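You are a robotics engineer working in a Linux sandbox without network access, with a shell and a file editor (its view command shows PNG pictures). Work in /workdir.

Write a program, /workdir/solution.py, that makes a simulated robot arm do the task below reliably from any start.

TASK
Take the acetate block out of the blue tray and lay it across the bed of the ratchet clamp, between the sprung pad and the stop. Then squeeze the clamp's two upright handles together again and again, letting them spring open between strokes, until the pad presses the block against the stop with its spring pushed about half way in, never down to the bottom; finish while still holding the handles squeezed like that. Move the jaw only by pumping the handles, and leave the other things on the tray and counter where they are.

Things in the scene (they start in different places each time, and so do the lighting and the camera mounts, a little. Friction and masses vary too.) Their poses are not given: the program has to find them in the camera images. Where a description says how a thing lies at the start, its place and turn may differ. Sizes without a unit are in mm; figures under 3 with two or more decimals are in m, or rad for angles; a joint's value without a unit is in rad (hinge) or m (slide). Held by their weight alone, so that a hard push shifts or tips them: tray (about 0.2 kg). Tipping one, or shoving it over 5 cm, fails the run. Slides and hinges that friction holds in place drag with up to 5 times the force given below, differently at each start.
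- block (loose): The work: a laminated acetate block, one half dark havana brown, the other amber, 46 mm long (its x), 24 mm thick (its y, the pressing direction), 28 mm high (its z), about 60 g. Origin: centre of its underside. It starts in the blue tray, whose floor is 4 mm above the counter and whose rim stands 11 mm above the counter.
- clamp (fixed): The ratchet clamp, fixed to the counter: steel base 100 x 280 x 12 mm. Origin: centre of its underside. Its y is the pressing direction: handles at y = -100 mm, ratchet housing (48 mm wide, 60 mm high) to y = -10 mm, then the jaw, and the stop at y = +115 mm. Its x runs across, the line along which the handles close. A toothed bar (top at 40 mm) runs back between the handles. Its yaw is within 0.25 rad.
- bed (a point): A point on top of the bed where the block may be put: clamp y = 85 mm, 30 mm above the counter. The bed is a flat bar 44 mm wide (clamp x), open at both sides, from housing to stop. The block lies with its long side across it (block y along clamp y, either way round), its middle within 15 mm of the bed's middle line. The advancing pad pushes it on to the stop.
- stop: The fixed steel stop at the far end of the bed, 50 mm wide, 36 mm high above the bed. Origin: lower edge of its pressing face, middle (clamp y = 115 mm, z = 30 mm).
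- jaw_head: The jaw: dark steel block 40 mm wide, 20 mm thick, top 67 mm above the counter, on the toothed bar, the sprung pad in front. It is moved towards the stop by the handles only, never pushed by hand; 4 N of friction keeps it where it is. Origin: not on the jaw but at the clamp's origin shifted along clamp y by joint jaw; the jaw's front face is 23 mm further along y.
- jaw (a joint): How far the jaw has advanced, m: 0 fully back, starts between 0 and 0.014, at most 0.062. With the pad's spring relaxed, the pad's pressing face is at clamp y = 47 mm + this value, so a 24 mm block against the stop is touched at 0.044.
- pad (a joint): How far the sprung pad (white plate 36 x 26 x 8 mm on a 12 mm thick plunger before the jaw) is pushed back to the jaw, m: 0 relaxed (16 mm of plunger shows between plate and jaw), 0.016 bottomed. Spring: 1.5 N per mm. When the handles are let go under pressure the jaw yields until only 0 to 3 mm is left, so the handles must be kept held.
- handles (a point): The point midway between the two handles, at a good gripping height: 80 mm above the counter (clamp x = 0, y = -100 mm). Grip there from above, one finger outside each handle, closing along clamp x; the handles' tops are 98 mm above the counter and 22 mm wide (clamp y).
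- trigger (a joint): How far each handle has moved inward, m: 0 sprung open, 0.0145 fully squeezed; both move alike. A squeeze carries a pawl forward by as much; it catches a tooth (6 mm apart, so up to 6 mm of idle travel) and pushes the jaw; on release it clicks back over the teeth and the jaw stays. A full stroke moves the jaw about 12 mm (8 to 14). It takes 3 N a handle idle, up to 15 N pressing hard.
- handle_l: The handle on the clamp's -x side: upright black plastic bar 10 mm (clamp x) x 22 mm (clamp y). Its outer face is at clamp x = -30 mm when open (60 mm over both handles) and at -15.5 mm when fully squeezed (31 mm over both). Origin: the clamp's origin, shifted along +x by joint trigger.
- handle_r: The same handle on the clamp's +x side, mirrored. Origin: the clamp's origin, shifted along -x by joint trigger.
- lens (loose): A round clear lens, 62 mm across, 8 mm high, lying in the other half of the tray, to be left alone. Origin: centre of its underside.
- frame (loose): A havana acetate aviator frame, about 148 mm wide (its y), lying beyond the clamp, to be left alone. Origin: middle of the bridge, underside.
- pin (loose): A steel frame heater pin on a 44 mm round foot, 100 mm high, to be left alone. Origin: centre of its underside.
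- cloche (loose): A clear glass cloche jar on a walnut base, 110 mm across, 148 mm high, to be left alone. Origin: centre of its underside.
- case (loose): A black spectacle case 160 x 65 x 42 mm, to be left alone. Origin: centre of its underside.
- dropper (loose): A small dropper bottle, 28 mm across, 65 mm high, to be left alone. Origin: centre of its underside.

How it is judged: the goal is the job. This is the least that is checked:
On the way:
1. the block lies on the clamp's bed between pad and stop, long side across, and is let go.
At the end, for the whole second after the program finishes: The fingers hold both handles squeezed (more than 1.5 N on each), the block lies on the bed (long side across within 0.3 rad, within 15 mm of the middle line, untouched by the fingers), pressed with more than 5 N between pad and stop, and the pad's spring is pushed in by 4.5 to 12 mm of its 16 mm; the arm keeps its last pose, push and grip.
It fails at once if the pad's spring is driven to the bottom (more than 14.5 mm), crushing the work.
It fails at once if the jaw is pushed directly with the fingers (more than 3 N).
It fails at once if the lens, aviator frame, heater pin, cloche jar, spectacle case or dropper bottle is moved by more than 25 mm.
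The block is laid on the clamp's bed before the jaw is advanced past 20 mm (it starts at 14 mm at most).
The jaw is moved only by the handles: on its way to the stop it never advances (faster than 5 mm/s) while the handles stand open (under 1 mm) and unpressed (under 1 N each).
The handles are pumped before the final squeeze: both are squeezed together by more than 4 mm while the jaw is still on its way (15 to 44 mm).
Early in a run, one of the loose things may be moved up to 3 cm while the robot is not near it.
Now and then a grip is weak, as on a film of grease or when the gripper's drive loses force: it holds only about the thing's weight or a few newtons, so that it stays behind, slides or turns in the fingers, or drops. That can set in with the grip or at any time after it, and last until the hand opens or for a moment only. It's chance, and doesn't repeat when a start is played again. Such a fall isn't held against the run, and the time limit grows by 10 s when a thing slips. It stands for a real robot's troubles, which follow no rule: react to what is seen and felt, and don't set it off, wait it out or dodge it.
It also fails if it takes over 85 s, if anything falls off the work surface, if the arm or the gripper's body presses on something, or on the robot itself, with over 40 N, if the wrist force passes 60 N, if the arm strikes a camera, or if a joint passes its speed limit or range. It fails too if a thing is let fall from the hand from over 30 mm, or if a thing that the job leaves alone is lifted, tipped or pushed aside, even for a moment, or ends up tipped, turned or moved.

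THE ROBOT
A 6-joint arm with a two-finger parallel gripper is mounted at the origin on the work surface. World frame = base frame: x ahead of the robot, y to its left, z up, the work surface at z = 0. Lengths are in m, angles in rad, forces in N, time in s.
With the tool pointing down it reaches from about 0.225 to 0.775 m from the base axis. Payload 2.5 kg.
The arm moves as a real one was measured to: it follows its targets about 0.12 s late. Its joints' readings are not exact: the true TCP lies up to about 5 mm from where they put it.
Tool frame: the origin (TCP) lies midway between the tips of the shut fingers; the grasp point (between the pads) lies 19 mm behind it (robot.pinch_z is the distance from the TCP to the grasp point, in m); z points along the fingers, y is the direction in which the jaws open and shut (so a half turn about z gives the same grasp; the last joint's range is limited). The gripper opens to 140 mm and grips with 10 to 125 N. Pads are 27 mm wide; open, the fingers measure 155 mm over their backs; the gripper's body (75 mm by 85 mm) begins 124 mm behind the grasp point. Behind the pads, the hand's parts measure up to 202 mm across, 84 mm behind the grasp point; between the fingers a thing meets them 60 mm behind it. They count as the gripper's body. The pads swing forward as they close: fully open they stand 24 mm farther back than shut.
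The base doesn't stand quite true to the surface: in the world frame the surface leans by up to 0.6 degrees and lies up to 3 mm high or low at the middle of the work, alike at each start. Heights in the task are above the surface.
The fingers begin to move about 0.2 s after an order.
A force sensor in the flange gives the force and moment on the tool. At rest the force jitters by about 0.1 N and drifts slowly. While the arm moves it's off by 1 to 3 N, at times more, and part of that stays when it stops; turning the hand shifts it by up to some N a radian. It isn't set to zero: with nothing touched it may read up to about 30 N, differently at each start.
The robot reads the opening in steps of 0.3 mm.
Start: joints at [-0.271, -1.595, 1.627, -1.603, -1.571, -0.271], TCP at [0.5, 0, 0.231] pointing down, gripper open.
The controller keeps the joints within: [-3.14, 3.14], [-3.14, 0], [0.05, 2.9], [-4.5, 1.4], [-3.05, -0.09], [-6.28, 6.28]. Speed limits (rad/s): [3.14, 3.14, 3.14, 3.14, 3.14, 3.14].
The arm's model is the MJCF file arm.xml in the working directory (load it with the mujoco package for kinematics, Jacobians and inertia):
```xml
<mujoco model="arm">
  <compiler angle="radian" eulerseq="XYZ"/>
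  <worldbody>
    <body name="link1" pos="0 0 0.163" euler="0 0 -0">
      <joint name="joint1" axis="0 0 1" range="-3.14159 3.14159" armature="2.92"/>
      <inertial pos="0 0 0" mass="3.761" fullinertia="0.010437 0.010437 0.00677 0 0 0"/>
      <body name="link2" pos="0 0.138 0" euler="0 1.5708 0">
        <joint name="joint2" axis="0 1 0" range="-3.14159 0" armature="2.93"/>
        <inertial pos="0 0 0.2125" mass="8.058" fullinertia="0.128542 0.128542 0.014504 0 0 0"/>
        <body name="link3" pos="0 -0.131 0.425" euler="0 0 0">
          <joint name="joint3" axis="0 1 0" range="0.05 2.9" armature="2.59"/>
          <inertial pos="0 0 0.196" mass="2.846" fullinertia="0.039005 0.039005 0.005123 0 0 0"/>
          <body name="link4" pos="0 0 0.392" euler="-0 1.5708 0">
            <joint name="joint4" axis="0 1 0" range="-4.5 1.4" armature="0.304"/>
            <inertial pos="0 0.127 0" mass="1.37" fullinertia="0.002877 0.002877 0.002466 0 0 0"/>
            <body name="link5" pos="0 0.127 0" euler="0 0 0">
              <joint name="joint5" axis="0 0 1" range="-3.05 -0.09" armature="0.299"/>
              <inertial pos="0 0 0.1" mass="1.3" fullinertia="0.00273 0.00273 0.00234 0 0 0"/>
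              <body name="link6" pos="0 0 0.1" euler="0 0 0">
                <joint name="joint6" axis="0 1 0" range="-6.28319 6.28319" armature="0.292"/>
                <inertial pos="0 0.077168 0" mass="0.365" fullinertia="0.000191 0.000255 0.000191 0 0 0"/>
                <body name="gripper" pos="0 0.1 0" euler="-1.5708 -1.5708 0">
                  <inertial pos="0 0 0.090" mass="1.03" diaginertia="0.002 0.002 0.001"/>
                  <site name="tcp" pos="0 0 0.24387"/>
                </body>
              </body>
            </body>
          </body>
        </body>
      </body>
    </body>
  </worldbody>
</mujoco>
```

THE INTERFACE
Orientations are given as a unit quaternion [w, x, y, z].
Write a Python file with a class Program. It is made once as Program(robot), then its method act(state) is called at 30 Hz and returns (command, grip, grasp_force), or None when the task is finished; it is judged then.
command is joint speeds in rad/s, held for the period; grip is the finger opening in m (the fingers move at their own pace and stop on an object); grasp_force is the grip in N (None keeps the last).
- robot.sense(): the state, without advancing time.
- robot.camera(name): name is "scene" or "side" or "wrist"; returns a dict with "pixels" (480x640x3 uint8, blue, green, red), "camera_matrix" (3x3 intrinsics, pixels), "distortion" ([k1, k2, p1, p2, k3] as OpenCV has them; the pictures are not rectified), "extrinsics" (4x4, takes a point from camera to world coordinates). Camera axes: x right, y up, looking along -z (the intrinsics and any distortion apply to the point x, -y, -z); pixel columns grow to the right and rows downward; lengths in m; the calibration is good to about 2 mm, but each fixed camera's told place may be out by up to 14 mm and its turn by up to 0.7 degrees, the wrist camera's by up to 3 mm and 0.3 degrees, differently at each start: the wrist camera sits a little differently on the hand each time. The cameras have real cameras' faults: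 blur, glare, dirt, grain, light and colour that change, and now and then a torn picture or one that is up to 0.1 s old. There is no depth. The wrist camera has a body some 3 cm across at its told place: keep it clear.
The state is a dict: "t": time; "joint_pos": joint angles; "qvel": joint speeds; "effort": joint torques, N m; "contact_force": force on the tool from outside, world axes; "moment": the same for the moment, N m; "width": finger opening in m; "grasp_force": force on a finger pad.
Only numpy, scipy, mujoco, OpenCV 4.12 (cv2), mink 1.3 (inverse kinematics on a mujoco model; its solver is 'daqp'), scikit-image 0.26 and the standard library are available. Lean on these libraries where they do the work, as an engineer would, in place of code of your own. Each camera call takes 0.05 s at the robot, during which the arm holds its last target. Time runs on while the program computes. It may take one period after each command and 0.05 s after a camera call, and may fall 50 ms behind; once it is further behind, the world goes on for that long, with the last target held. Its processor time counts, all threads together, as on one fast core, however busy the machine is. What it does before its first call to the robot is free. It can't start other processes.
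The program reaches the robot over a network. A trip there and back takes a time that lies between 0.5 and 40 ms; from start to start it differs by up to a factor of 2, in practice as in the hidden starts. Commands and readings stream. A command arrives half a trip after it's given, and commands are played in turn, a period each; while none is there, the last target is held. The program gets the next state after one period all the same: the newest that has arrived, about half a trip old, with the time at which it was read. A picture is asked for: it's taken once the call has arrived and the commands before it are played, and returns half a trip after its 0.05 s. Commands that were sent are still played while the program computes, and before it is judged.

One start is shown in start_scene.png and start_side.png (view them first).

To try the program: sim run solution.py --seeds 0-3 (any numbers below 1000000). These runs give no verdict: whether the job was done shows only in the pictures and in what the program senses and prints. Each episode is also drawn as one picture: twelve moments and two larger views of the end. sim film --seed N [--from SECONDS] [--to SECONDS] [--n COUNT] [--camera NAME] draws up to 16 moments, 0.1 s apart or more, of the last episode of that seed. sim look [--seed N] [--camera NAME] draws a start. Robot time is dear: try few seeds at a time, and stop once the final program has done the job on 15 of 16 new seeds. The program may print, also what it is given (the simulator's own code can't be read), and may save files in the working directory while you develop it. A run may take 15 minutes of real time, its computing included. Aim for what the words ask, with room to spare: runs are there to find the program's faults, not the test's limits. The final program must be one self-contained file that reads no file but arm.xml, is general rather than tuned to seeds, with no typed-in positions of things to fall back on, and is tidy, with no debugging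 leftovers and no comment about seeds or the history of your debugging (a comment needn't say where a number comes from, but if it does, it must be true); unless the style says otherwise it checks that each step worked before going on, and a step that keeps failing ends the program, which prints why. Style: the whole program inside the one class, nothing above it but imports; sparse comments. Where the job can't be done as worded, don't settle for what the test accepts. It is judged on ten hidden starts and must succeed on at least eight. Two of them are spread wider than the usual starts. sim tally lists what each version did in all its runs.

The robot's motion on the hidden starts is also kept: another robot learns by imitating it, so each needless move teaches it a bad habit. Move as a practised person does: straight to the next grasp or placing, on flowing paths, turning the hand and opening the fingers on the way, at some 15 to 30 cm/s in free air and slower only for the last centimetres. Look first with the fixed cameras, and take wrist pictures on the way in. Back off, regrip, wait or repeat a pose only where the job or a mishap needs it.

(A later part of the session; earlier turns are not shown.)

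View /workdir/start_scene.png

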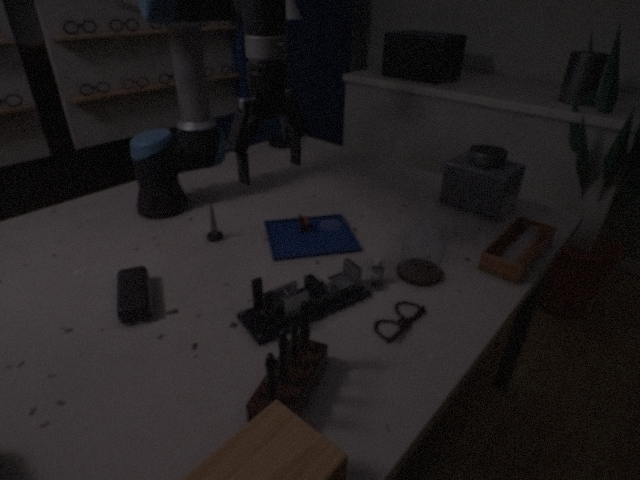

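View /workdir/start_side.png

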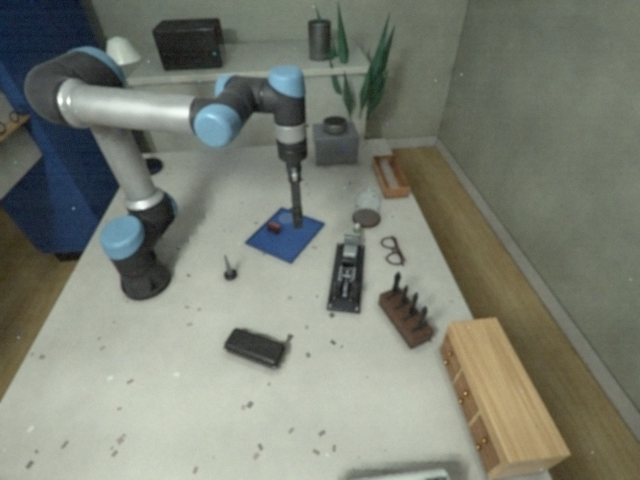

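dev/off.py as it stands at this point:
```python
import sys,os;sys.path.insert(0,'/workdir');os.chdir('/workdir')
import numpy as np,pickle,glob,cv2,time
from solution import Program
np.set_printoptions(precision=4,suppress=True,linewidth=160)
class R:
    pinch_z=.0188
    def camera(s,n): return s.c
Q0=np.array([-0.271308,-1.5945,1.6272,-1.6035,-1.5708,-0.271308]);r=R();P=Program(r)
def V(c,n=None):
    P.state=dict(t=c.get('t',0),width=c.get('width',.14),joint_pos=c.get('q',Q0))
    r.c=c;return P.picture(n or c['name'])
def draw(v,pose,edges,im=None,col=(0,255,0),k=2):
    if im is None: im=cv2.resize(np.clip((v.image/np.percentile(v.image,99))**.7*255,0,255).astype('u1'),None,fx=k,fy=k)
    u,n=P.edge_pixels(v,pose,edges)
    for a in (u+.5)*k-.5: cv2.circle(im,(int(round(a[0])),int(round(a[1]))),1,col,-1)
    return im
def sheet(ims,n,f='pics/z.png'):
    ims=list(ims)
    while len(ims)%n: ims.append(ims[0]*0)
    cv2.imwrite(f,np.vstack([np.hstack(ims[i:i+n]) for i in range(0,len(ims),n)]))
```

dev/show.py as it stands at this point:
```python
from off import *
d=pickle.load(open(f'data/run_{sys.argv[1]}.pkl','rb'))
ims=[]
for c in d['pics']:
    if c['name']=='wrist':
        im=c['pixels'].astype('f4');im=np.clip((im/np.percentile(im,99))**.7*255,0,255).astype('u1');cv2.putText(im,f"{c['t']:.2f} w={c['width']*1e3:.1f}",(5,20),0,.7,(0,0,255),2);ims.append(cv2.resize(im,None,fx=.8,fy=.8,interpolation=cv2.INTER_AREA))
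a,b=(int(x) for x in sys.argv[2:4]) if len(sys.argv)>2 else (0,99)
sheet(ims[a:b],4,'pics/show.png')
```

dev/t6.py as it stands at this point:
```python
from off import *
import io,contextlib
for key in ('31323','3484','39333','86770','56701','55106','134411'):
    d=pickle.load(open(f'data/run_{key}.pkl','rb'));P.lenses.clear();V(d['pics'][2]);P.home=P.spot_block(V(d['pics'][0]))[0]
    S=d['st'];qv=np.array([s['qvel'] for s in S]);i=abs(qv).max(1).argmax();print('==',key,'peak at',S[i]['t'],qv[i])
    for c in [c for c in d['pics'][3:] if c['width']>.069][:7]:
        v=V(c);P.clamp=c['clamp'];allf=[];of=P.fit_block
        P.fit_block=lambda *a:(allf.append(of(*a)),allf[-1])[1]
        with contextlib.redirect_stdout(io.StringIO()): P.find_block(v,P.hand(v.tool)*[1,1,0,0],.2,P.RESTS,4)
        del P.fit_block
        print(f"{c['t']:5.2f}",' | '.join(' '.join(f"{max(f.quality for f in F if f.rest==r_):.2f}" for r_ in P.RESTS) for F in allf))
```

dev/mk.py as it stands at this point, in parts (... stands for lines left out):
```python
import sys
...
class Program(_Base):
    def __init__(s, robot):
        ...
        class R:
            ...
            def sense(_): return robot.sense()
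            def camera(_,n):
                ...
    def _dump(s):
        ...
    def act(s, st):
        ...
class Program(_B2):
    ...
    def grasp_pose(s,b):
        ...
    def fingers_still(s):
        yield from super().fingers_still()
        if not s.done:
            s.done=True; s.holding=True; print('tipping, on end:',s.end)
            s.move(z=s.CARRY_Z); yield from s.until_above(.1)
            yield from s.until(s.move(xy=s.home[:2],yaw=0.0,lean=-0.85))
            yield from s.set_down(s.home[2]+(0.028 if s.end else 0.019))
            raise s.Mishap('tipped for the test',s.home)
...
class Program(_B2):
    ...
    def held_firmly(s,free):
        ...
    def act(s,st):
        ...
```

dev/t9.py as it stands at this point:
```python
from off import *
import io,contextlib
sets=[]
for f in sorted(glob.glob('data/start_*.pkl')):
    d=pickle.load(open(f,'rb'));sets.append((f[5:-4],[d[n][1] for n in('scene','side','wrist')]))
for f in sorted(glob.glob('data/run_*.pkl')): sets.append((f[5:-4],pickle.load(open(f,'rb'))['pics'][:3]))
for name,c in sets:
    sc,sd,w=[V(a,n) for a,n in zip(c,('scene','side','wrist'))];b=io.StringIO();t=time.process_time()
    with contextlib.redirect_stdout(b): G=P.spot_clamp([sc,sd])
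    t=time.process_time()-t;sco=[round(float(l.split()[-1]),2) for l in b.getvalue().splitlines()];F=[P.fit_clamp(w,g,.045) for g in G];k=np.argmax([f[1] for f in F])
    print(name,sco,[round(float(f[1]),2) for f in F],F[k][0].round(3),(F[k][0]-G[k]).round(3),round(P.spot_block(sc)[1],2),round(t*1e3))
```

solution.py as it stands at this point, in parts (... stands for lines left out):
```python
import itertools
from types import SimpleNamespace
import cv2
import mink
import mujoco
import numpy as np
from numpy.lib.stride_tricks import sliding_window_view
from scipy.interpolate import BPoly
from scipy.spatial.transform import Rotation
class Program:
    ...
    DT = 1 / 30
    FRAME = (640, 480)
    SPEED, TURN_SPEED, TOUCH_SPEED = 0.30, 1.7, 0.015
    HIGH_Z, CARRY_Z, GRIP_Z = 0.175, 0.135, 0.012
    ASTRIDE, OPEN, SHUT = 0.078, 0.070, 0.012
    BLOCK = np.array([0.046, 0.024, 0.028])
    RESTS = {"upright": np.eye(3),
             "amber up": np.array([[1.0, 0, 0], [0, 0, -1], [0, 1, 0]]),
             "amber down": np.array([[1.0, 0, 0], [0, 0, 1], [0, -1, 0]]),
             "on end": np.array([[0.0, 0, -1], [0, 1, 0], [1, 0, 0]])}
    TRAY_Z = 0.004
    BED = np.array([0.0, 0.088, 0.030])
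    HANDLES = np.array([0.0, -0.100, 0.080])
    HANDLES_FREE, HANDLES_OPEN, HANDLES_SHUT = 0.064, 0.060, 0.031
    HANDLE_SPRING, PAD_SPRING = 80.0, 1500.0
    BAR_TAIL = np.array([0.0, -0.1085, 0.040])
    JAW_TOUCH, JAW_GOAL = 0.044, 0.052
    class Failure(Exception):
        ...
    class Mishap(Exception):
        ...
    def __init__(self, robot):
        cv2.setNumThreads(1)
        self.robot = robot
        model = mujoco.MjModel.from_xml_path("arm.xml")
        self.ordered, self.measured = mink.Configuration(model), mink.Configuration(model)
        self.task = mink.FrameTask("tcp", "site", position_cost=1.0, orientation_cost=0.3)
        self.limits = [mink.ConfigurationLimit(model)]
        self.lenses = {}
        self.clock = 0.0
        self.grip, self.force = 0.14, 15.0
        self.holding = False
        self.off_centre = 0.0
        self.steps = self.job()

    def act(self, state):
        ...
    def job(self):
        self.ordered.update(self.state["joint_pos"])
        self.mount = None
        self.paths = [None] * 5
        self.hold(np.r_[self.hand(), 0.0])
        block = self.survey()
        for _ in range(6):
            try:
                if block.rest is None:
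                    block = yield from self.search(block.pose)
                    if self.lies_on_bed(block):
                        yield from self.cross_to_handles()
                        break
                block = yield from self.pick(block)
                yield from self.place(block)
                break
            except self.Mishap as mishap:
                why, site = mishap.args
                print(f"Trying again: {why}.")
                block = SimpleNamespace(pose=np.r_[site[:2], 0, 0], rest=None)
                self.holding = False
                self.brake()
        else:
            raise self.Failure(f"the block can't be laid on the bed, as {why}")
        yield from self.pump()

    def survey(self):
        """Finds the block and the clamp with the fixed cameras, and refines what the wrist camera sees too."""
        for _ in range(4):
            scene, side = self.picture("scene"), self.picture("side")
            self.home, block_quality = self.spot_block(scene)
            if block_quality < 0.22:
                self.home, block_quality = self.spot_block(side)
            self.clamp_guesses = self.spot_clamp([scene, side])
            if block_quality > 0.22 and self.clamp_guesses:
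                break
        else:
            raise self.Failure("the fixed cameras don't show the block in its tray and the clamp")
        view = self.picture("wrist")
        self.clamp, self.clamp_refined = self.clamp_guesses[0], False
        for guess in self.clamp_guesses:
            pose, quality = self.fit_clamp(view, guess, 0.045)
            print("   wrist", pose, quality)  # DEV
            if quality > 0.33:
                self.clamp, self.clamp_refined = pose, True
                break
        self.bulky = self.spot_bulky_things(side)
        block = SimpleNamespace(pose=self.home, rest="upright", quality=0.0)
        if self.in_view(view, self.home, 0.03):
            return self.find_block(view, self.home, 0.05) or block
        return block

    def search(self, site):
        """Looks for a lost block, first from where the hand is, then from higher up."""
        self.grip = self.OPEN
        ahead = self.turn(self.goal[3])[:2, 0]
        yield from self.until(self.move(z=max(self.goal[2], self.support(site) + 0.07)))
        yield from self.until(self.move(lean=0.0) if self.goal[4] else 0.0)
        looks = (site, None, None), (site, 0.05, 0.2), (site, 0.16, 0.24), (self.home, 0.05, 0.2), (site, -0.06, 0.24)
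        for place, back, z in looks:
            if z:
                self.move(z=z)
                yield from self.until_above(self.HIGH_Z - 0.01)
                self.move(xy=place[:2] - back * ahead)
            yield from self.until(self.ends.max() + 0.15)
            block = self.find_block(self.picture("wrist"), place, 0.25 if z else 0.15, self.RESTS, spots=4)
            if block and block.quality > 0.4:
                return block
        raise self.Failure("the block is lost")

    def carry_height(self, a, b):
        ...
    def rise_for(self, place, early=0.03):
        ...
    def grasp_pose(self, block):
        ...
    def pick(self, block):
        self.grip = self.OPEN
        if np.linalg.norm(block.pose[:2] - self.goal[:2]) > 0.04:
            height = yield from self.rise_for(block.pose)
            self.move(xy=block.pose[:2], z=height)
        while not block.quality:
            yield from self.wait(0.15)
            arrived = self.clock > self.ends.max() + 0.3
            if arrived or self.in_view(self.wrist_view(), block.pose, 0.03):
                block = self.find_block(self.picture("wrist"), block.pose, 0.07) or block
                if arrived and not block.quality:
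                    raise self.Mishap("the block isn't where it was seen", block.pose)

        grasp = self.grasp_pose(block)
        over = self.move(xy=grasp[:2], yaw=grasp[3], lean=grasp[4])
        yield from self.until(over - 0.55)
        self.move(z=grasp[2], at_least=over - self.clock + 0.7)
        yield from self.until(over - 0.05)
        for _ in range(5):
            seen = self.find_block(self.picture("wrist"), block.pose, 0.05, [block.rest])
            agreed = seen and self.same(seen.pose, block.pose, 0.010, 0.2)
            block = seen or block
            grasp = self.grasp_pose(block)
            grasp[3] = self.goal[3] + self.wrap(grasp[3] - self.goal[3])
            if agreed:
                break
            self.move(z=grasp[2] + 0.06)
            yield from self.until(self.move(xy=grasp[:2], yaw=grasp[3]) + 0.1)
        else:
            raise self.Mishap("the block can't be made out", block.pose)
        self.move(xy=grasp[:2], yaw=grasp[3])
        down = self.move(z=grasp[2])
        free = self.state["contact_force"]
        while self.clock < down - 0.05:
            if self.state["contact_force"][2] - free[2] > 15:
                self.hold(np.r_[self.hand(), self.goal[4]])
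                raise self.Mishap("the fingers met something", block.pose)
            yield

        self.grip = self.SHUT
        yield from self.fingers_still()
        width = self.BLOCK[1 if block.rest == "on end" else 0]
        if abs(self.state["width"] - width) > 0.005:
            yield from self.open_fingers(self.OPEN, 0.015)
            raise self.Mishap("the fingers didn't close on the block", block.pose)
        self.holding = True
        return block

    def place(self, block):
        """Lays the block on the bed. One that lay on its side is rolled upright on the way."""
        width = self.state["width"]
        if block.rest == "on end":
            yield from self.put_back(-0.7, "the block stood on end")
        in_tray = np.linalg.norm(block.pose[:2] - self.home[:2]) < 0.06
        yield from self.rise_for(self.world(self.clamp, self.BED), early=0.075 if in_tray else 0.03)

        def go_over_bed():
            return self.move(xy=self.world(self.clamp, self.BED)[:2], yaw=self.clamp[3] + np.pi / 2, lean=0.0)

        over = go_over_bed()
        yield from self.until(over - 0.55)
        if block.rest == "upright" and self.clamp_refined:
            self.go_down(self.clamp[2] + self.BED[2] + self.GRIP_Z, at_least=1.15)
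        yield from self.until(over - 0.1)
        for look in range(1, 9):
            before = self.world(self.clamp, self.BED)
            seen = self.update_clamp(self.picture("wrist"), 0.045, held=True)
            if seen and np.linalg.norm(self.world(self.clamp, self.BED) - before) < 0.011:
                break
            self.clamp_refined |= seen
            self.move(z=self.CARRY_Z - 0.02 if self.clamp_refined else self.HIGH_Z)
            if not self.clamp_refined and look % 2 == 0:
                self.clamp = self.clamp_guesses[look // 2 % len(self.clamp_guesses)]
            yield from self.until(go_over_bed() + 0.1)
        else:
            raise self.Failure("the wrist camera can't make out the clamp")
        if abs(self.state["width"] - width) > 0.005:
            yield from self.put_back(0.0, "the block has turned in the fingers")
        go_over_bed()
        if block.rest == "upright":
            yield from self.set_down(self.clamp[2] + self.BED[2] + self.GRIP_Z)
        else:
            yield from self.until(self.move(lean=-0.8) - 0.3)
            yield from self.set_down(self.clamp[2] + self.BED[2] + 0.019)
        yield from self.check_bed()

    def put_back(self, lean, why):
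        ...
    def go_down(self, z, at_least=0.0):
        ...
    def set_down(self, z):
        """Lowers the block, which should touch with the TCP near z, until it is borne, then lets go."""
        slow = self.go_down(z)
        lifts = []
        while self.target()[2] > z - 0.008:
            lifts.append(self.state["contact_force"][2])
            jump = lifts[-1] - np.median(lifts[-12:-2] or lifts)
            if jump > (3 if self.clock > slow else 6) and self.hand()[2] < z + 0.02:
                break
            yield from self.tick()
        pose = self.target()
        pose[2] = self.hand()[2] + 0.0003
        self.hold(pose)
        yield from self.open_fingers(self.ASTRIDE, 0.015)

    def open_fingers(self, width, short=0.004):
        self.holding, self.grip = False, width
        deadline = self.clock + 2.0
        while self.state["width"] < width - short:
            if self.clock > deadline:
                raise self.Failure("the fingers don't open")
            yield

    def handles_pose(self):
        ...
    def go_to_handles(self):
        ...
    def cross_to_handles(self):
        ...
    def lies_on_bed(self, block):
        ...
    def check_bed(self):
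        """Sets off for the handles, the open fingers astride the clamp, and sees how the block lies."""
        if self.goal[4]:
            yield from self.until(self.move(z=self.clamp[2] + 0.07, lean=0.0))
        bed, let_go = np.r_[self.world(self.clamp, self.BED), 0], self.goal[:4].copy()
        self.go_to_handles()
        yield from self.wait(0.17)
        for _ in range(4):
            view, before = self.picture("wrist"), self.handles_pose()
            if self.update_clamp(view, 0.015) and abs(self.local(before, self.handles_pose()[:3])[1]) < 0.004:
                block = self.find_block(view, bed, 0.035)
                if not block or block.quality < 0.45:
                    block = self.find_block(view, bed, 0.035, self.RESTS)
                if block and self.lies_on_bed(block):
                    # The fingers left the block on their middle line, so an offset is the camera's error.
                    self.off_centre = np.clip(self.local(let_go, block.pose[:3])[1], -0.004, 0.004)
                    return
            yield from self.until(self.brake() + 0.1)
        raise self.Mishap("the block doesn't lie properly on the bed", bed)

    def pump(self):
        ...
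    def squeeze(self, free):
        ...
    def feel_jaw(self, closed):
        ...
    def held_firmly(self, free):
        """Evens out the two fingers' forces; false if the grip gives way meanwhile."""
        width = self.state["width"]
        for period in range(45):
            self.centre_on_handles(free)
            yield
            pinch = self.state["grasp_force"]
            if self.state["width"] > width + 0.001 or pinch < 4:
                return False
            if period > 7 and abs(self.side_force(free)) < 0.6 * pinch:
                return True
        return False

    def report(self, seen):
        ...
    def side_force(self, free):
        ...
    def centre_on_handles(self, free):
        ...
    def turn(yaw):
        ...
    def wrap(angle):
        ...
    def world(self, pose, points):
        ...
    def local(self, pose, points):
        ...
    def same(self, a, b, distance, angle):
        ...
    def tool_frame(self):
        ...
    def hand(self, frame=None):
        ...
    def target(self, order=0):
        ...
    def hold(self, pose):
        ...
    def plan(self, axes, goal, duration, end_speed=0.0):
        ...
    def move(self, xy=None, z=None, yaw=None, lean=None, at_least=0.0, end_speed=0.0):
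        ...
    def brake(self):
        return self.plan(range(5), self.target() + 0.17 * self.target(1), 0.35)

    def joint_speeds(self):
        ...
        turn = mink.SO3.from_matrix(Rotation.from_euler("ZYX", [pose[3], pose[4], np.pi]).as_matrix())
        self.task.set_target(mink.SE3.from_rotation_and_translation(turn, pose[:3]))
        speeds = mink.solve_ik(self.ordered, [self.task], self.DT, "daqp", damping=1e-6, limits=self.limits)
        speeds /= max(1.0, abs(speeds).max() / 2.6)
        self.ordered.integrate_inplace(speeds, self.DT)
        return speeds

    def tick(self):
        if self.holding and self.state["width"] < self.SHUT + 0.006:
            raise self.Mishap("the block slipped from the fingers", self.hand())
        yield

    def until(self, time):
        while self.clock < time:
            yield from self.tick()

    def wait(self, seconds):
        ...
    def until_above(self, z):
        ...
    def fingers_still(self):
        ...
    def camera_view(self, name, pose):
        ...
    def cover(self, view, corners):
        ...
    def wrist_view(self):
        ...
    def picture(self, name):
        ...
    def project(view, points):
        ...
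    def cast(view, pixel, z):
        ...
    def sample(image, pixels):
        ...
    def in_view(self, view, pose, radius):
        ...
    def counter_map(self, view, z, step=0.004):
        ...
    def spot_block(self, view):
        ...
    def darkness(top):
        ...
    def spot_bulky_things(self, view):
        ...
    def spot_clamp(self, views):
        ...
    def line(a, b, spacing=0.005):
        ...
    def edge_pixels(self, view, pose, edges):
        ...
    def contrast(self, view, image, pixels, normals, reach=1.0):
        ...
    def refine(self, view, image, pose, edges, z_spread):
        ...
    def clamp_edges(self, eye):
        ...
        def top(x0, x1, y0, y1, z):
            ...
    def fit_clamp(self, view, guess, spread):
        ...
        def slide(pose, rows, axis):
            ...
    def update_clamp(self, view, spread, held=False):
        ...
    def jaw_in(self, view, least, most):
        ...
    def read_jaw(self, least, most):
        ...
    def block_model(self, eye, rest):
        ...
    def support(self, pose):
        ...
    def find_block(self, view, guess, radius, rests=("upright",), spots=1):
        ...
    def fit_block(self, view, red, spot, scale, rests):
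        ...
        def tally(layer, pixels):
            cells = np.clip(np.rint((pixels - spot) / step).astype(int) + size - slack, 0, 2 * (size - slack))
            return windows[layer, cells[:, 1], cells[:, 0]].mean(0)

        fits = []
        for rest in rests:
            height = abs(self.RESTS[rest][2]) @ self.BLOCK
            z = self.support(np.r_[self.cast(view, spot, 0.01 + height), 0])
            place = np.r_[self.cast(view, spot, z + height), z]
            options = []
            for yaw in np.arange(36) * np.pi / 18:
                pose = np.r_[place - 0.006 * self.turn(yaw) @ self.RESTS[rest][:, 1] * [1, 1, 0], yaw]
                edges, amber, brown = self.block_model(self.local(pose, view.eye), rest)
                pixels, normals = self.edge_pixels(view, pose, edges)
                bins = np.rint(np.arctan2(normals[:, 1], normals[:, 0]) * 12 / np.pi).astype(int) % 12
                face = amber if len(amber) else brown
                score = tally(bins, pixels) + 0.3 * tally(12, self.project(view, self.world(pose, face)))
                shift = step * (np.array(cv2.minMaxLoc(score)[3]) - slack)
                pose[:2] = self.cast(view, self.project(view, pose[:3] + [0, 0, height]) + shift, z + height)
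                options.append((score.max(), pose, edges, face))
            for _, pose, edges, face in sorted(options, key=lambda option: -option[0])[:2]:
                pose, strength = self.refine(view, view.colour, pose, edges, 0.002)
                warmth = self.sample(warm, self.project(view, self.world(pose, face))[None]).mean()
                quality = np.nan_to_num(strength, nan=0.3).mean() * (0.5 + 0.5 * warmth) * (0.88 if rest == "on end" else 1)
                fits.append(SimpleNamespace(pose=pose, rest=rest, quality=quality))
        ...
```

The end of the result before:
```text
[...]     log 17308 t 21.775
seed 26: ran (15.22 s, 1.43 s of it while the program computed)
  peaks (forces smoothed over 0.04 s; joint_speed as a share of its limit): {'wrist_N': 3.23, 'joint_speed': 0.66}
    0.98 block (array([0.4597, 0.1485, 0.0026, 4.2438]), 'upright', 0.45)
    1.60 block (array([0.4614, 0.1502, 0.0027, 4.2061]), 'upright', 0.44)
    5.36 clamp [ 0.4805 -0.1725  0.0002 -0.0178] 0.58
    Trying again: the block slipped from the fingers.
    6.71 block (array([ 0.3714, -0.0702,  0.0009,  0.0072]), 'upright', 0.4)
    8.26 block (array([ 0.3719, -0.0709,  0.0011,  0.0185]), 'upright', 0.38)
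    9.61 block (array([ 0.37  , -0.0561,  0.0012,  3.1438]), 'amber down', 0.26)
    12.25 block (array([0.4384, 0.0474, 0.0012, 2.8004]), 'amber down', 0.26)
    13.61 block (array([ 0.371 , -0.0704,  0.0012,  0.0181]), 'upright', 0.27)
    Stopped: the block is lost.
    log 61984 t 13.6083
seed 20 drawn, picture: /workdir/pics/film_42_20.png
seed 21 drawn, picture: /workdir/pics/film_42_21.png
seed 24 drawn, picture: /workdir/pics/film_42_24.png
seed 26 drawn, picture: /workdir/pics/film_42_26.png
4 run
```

```bash
cd /workdir; cat > dev/pk.py <<'E'
from off import *
for key in sys.argv[1:]:
    S=pickle.load(open(f'data/run_{key}.pkl','rb'))['st'];F=np.array([s['contact_force'] for s in S]);f=np.array([np.linalg.norm(F[i]-np.median(F[max(0,i-40):i+1],0)) for i in range(len(F))])
    t=np.array([s['t'] for s in S]);i=f.argmax();print('==',key,'peaks',sorted({round(float(x),1) for x in t[f>26]}))
    for s in S[i-9:i+9]: print(f"{s['t']:.2f} g{s['grip']*1e3:5.1f} w{s['width']*1e3:5.1f} gf{s['grasp_force']:5.1f}",(s['contact_force']-F[i-12]).round(1),s['hand'].round(4),round(s['target'][2],4))
E
python dev/pk.py 123404 75021 17308; python dev/show.py 123404 3 19; cp pics/show.png pics/s1.png; python dev/show.py 61984 3 11
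```

View /workdir/pics/s1.png

View /workdir/pics/show.png

```text
== 123404 peaks [6.6, 6.7, 6.8]
6.41 g 12.0 w 51.8 gf  0.0 [ 0.5  0.4 -0.3] [ 0.5548 -0.1126  0.0747  1.7178] 0.0588
6.44 g 12.0 w 51.8 gf  0.0 [ 0.2 -0.6 -1. ] [ 0.5548 -0.1126  0.0707  1.7179] 0.0562
6.47 g 12.0 w 46.0 gf  0.0 [ 0.3 -1.  -1.3] [ 0.5548 -0.1126  0.067   1.7179] 0.0539
6.51 g 12.0 w 37.9 gf  0.0 [ 0.6 -0.5 -1. ] [ 0.5547 -0.1126  0.0636  1.7179] 0.052
6.54 g 12.0 w 29.8 gf  0.0 [ 0.5 -0.9 -1.7] [ 0.5547 -0.1126  0.0605  1.7179] 0.0504
6.58 g 12.0 w 21.4 gf  0.0 [-0.2 -1.2 -2.1] [ 0.5547 -0.1126  0.0578  1.7179] 0.0492
6.61 g 70.0 w 13.6 gf  0.0 [ 0.2 -1.  -1. ] [ 0.5547 -0.1126  0.0554  1.7179] 0.0484
6.64 g 70.0 w 12.3 gf 24.2 [-4.5  1.5 35.8] [ 0.5547 -0.1126  0.0533  1.718 ] 0.0483
6.67 g 70.0 w 12.0 gf 22.6 [-6.3  3.2 43.9] [ 0.5556 -0.113   0.053   1.718 ] 0.0493
6.71 g 70.0 w 12.0 gf 25.9 [-8.5  3.  51.4] [ 0.5564 -0.1134  0.0529  1.7181] 0.0516
6.74 g 70.0 w 12.0 gf 25.4 [-7.5  3.3 49.7] [ 0.5568 -0.1136  0.0529  1.7181] 0.055
6.78 g 70.0 w 12.0 gf 18.5 [-4.3  1.7 36.2] [ 0.5568 -0.1136  0.0531  1.7181] 0.0594
6.81 g 70.0 w 12.0 gf  4.1 [ 3.  -0.7  8.1] [ 0.5566 -0.1135  0.0536  1.7181] 0.0646
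6.84 g 70.0 w 18.1 gf  0.0 [-0.1  0.  -3.4] [ 0.5555 -0.113   0.0541  1.718 ] 0.0704
6.88 g 70.0 w 26.2 gf  0.0 [-0.6 -0.4 -3.4] [ 0.5547 -0.1126  0.056   1.7179] 0.0763
6.91 g 70.0 w 34.3 gf  0.0 [ 0.7 -0.6 -3. ] [ 0.5545 -0.1125  0.0594  1.7179] 0.0821
6.94 g 70.0 w 42.8 gf  0.0 [-0.4 -1.  -1.4] [ 0.5545 -0.1125  0.0638  1.7179] 0.0873
6.97 g 70.0 w 51.2 gf  0.0 [-0.5 -0.8 -1.2] [ 0.5546 -0.1126  0.0689  1.7179] 0.0918
== 75021 peaks [6.1, 6.2]
5.88 g 12.0 w 51.8 gf  0.0 [-1.   0.4  0.4] [0.5373 0.0472 0.0834 1.3611] 0.0656
5.91 g 12.0 w 51.8 gf  0.0 [-2.3  0.7  0.2] [0.5373 0.0473 0.0791 1.3611] 0.0623
5.94 g 12.0 w 51.8 gf  0.0 [-2.1  1.2 -0.1] [0.5372 0.0473 0.075  1.3611] 0.0594
5.97 g 12.0 w 51.8 gf  0.0 [-2.9  0.3  0.1] [0.5372 0.0473 0.0711 1.361 ] 0.0568
6.01 g 12.0 w 46.0 gf  0.0 [-1.5  0.6  0.2] [0.5372 0.0473 0.0675 1.361 ] 0.0545
6.04 g 12.0 w 37.9 gf  0.0 [-2.8 -0.1 -0.3] [0.5371 0.0473 0.0641 1.361 ] 0.0527
6.08 g 12.0 w 29.8 gf  0.0 [-2.2  0.8  0.4] [0.5371 0.0474 0.0611 1.361 ] 0.0511
6.11 g 12.0 w 21.4 gf  0.0 [-2.5  1.2  0.6] [0.5371 0.0474 0.0584 1.361 ] 0.0499
6.14 g 78.0 w 13.9 gf 22.6 [-2.4  0.2 46.7] [0.5376 0.0473 0.0564 1.3609] 0.0567
6.17 g 78.0 w 12.6 gf 31.2 [-13.7   2.1  62.3] [0.539  0.0471 0.0562 1.3611] 0.0567
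6.21 g 78.0 w 12.3 gf 21.6 [-8.4  1.8 43.3] [0.5396 0.047  0.0566 1.3612] 0.0567
6.24 g 78.0 w 12.3 gf  9.6 [-1.6  0.  18.3] [0.5392 0.0471 0.0569 1.3611] 0.0567
6.28 g 78.0 w 12.0 gf  4.8 [-0.5  0.3 10.3] [0.5388 0.0472 0.0571 1.361 ] 0.0567
6.31 g 78.0 w 12.0 gf  3.6 [-1.2  0.1  6.7] [0.5384 0.0472 0.0571 1.361 ] 0.0567
6.34 g 78.0 w 12.0 gf  2.8 [-1.4  0.2  5.9] [0.5381 0.0472 0.0572 1.361 ] 0.0567
6.38 g 78.0 w 17.8 gf  2.9 [-3.4  0.9  5. ] [0.5377 0.0473 0.0571 1.361 ] 0.0567
6.41 g 78.0 w 26.2 gf  0.6 [-2.6  1.2  0.6] [0.5375 0.0473 0.057  1.361 ] 0.0567
6.44 g 78.0 w 34.3 gf  0.0 [-2.1  0.6 -0.2] [0.5373 0.0473 0.0569 1.361 ] 0.0567
== 17308 peaks [6.0, 6.1]
5.72 g 12.0 w 51.8 gf  0.0 [-0.9 -0.5  0.2] [ 0.613  -0.0489  0.0864  1.5724] 0.0671
5.76 g 12.0 w 51.8 gf  0.0 [-0.4 -2.2  0.3] [ 0.6127 -0.0489  0.0819  1.5723] 0.0634
5.79 g 12.0 w 51.8 gf  0.0 [-0.2 -0.3 -1.3] [ 0.6126 -0.0489  0.0775  1.5722] 0.0599
5.83 g 12.0 w 51.8 gf  0.0 [-0.   0.9 -1.6] [ 0.6124 -0.0489  0.0732  1.5722] 0.0568
5.86 g 12.0 w 51.8 gf  0.0 [-0.2  0.6 -0.9] [ 0.6124 -0.0489  0.0691  1.5722] 0.0541
5.89 g 12.0 w 46.0 gf  0.0 [-0.3  0.8 -0.9] [ 0.6123 -0.0489  0.0653  1.5721] 0.0517
5.92 g 12.0 w 37.9 gf  0.0 [-0.8 -0.  -0.6] [ 0.6123 -0.0488  0.0618  1.5721] 0.0497
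5.96 g 12.0 w 29.8 gf  0.0 [-0.3 -1.3 -1.2] [ 0.6122 -0.0488  0.0586  1.5721] 0.0481
5.99 g 78.0 w 25.3 gf 23.1 [-13.1  -0.4  48.4] [ 0.6128 -0.049   0.0565  1.5721] 0.0568
6.03 g 78.0 w 25.3 gf 37.2 [-15.9   2.7  73.1] [ 0.614  -0.0494  0.0563  1.5722] 0.0568
6.06 g 78.0 w 25.3 gf 24.2 [-10.9   1.   47.4] [ 0.6144 -0.0496  0.0568  1.5723] 0.0568
6.09 g 78.0 w 17.5 gf  9.4 [ 0.9 -1.6 23.2] [ 0.6142 -0.0496  0.0572  1.5722] 0.0568
6.12 g 78.0 w 12.6 gf  5.7 [ 0.  -3.2 12. ] [ 0.6138 -0.0494  0.0575  1.5722] 0.0568
6.16 g 78.0 w 12.3 gf  4.5 [ 1.1 -2.7  7.6] [ 0.6135 -0.0494  0.0575  1.5721] 0.0568
6.19 g 78.0 w 12.0 gf  3.7 [ 0.9 -2.2  6.4] [ 0.6133 -0.0493  0.0576  1.5721] 0.0568
6.22 g 78.0 w 17.8 gf  3.4 [-3.  -2.1  6.3] [ 0.613  -0.0492  0.0575  1.5721] 0.0568
6.26 g 78.0 w 26.2 gf  1.6 [-2.1 -2.   2.5] [ 0.6127 -0.0491  0.0574  1.5721] 0.0568
6.29 g 78.0 w 34.3 gf  0.0 [-0.4 -1.9 -0.8] [ 0.6125 -0.049   0.0571  1.5721] 0.0568
```

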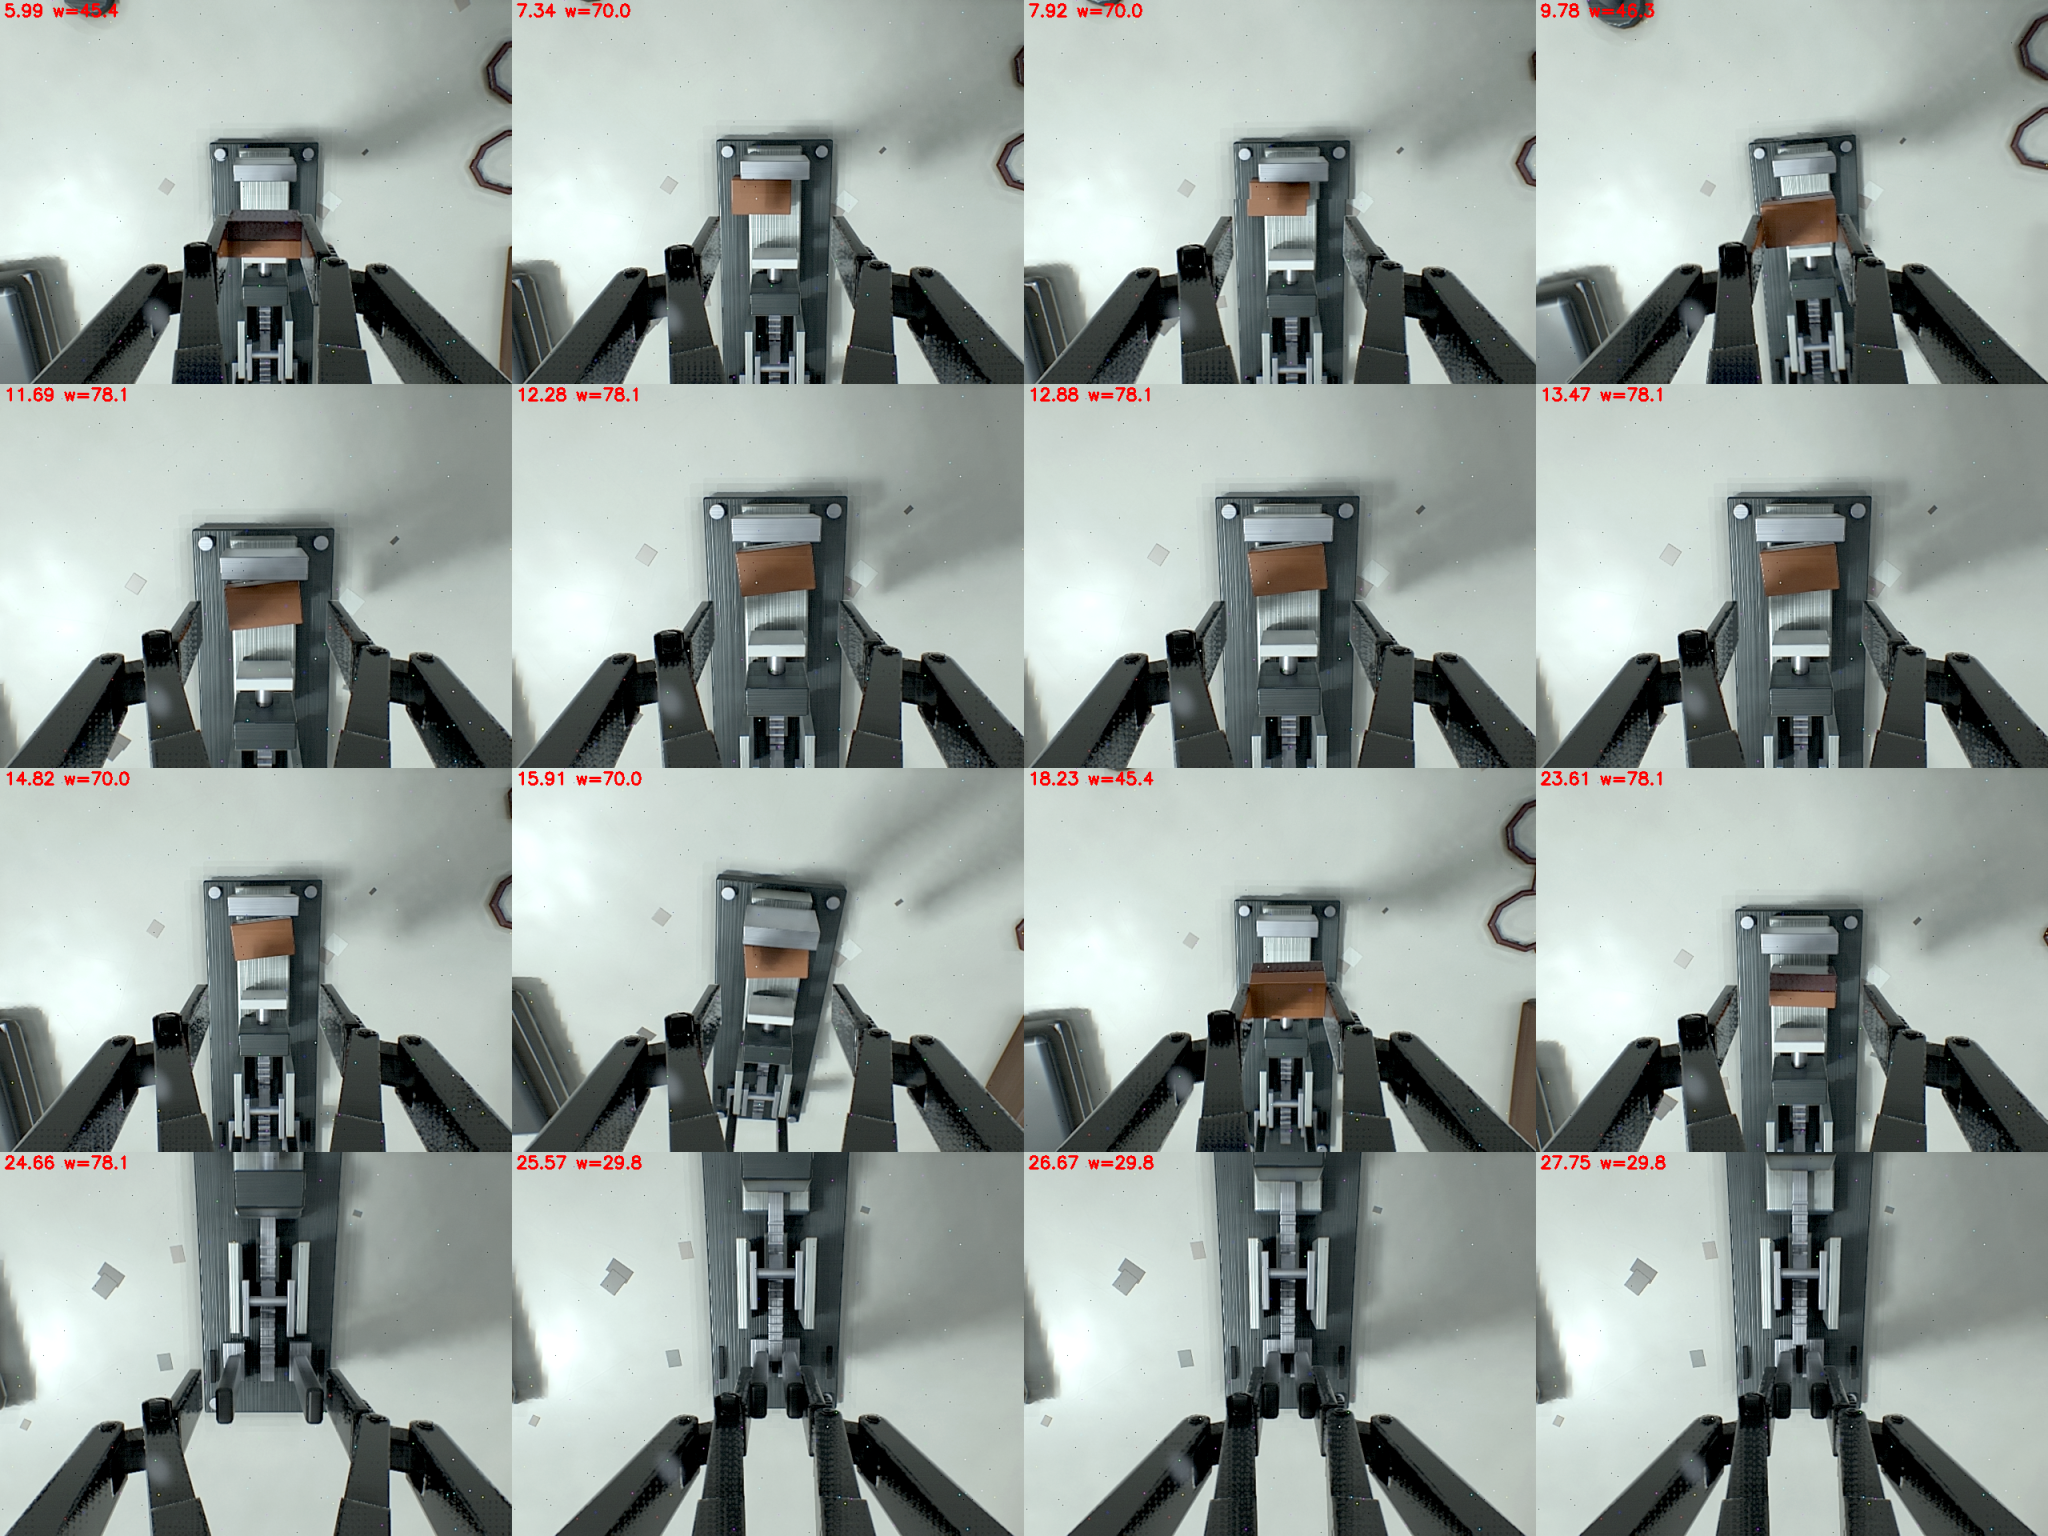

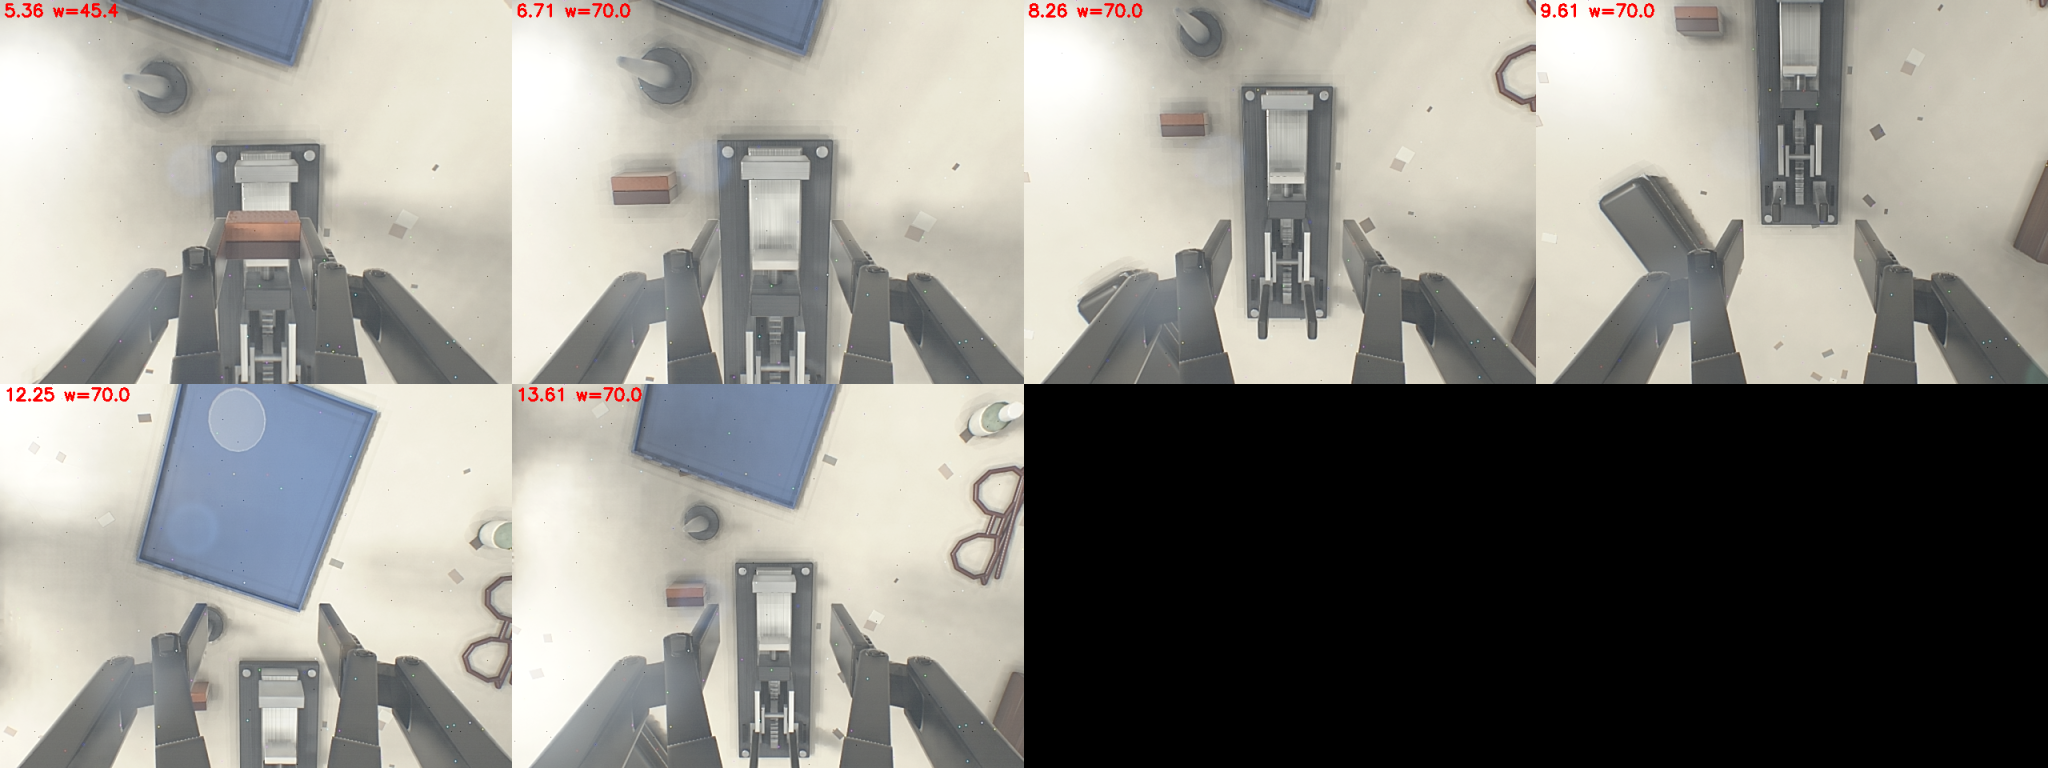

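```bash
cd /workdir; python - <<'E'
s=open('solution.py').read()
def rep(a,b):
    global s
    assert s.count(a)>=1,a
    s=s.replace(a,b)
rep('''        if self.holding and self.state["width"] < self.SHUT + 0.006:
            raise''','''        if self.held_width and self.state["grasp_force"] < 0.1 and abs(self.state["width"] - self.held_width) > 0.002:
            raise''')
rep('''        self.holding = False
        self.off_centre''','''        self.held_width = None
        self.off_centre''')
rep('''                self.holding = False
''','''                self.held_width = None
''')
rep('self.holding = True','self.held_width = self.state["width"]')
rep('self.holding, self.grip = False, width','self.held_width, self.grip = None, width')
rep('''        width = self.state["width"]
        if block.rest == "on end":''','''        if block.rest == "on end":''')
rep('''        if abs(self.state["width"] - width) > 0.005:
            yield from self.put_back''','''        yield from self.tick()
        if abs(self.state["width"] - self.held_width) > 0.005:
            yield from self.put_back''')
rep('''        yield from self.tick()
        if abs(self.state["width"] - self.held_width)''','''        self.check_grip()
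        if abs(self.state["width"] - self.held_width)''')
rep('''    def tick(self):
''','''    def check_grip(self):
''')
rep('''self.hand())
        yield

''','''self.hand())

''')
rep('            yield from self.tick()\n','            self.check_grip()\n            yield\n')
rep('''        return self.plan(range(5), self.target() + 0.17 * self.target(1), 0.35)
''','''        """Comes gently to rest, except that a descent is cut off where the hand now is."""
        if self.target(1)[2] < 0:
            self.goal[2], self.ends[2], self.end_speeds[2] = self.hand()[2], self.clock, 0.0
        return self.plan(range(5), self.target() + 0.17 * self.target(1), 0.35)
''')
rep('''                self.hold(np.r_[self.hand(), self.goal[4]])
''','')
rep('''        for _ in range(4):
            view, before''','''        for _ in range(3):
            view, before''')
rep('''                options.append((score.max(), pose, edges, face))
            for _, pose, edges, face in sorted(options, key=lambda option: -option[0])[:2]:
                pose, strength = self.refine(view, view.colour, pose, edges, 0.002)
                warmth = self.sample(warm, self.project(view, self.world(pose, face))[None]).mean()
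                quality = np.nan_to_num(strength, nan=0.3).mean() * (0.5 + 0.5 * warmth) * (0.88 if rest == "on end" else 1)
''','''                options.append((score.max(), pose, edges, face, brown))
            for _, pose, edges, face, brown in sorted(options, key=lambda option: -option[0])[:2]:
                pose, strength = self.refine(view, view.colour, pose, edges, 0.002)
                face, brown = (self.project(view, self.world(pose, points))[None] for points in (face, brown))
                quality = np.nan_to_num(strength, nan=0.3).mean() * (0.5 + 0.5 * self.sample(warm, face).mean())
                if rest.startswith("amber"):
                    quality *= 0.9
                else:
                    two_tone = np.median(self.sample(red, face)) - np.median(self.sample(red, brown))
                    quality *= np.clip(0.55 + 2.5 * two_tone, 0.55, 1.0) * (0.88 if rest == "on end" else 1.0)
''')
rep('block.quality > 0.4:','block.quality > 0.35:')
open('solution.py','w').write(s)
s=open('dev/mk.py').read().replace('s.holding=True',"s.held_width=s.state['width']").replace('s.holding','s.held_width');open('dev/mk.py','w').write(s)
E
cat > dev/t6.py <<'E'
from off import *
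import io,contextlib
for f in sorted(glob.glob('data/run_*.pkl')):
    key=f[9:-4]
    d=pickle.load(open(f,'rb'));P.lenses.clear();V(d['pics'][2]);P.home=P.spot_block(V(d['pics'][0]))[0]
    rows=[]
    for c in [c for c in d['pics'][3:] if c['width']>.069][:9 if key in('123404','61984','75021') else 3]:
        v=V(c);P.clamp=c['clamp'];allf=[];of=P.fit_block
        P.fit_block=lambda *a:(allf.append(of(*a)),allf[-1])[1]
        with contextlib.redirect_stdout(io.StringIO()): P.find_block(v,P.hand(v.tool)*[1,1,0,0],.25,P.RESTS,4)
        del P.fit_block
        A=sum(allf,[]);b=max(A,key=lambda f:f.quality);near=lambda f:np.linalg.norm(f.pose[:2]-b.pose[:2])<.04
        o=max([f.quality for f in A if near(f) and f.rest[:3]!=b.rest[:3]]);far=max([f.quality for f in A if not near(f)]+[0])
        rows.append(f"{c['t']:.1f} {b.rest} {b.quality:.2f}/{o:.2f}/{far:.2f}")
    print(key,' | '.join(rows))
E
python dev/t6.py
```

```text
123404 1.0 upright 0.50/0.39/0.22 | 2.7 upright 0.62/0.43/0.19 | 7.3 amber up 0.42/0.37/0.30 | 7.9 amber up 0.43/0.39/0.26 | 11.7 upright 0.44/0.43/0.14 | 12.3 amber up 0.47/0.24/0.34 | 12.9 amber up 0.47/0.24/0.34 | 13.5 amber up 0.47/0.23/0.34 | 14.8 amber up 0.57/0.26/0.27
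13356 1.9 upright 0.54/0.35/0.29 | 6.8 upright 0.57/0.35/0.15 | 7.8 amber up 0.19/0.15/0.18
134411 2.0 upright 0.54/0.38/0.33 | 7.3 upright 0.67/0.37/0.26 | 8.1 amber down 0.23/0.15/0.20
148822 1.0 upright 0.57/0.40/0.17 | 3.0 upright 0.55/0.34/0.20 | 8.4 upright 0.60/0.37/0.25
14907 1.1 upright 0.58/0.41/0.17 | 2.2 upright 0.64/0.45/0.36 | 7.6 upright 0.53/0.36/0.33
17308 2.2 upright 0.52/0.37/0.28 | 6.6 upright 0.56/0.36/0.29 | 7.1 upright 0.57/0.37/0.29
22951 1.3 upright 0.60/0.42/0.20 | 2.4 upright 0.62/0.42/0.42 | 7.0 upright 0.60/0.39/0.16
31323 1.3 upright 0.56/0.37/0.13 | 2.6 upright 0.61/0.47/0.13 | 9.0 on end 0.45/0.36/0.14
31405 1.1 upright 0.51/0.34/0.18 | 6.2 upright 0.50/0.31/0.15 | 7.3 amber down 0.25/0.15/0.17
3484 1.7 upright 0.63/0.36/0.13 | 8.2 amber up 0.46/0.24/0.21 | 9.1 amber down 0.50/0.33/0.22
39333 0.8 upright 0.58/0.40/0.12 | 2.1 upright 0.64/0.51/0.23 | 8.7 on end 0.50/0.32/0.13
4510 1.6 upright 0.52/0.35/0.13 | 6.8 upright 0.48/0.32/0.05 | 7.6 amber up 0.14/0.10/0.12
46225 1.3 upright 0.59/0.40/0.16 | 2.4 upright 0.58/0.39/0.12 | 4.5 upright 0.58/0.37/0.13
52857 1.2 upright 0.59/0.37/0.22 | 2.1 upright 0.62/0.37/0.16 | 7.1 upright 0.60/0.35/0.12
55106 1.5 upright 0.53/0.34/0.05 | 2.5 upright 0.49/0.33/0.16 | 7.9 upright 0.50/0.31/0.11
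56701 1.1 upright 0.34/0.28/0.17 | 2.2 upright 0.51/0.33/0.13 | 5.8 upright 0.45/0.34/0.17
59708 1.5 upright 0.53/0.42/0.13 | 2.6 upright 0.59/0.36/0.26 | 8.0 upright 0.55/0.35/0.26
61984 1.0 upright 0.45/0.32/0.21 | 1.6 upright 0.44/0.30/0.15 | 6.7 upright 0.40/0.24/0.17 | 8.3 upright 0.38/0.31/0.23 | 9.6 amber down 0.23/0.19/0.08 | 12.2 amber up 0.22/0.11/0.17 | 13.6 upright 0.27/0.20/0.18
75021 0.8 upright 0.56/0.40/0.16 | 2.0 upright 0.56/0.38/0.25 | 6.8 upright 0.35/0.31/0.20 | 7.4 upright 0.57/0.33/0.23 | 8.0 upright 0.58/0.32/0.23 | 8.6 upright 0.58/0.32/0.23 | 9.8 upright 0.55/0.34/0.29 | 11.1 upright 0.61/0.35/0.45 | 15.2 upright 0.56/0.46/0.18
86770 1.2 upright 0.58/0.35/0.16 | 7.8 amber up 0.39/0.20/0.15 | 8.6 amber up 0.39/0.35/0.13
```

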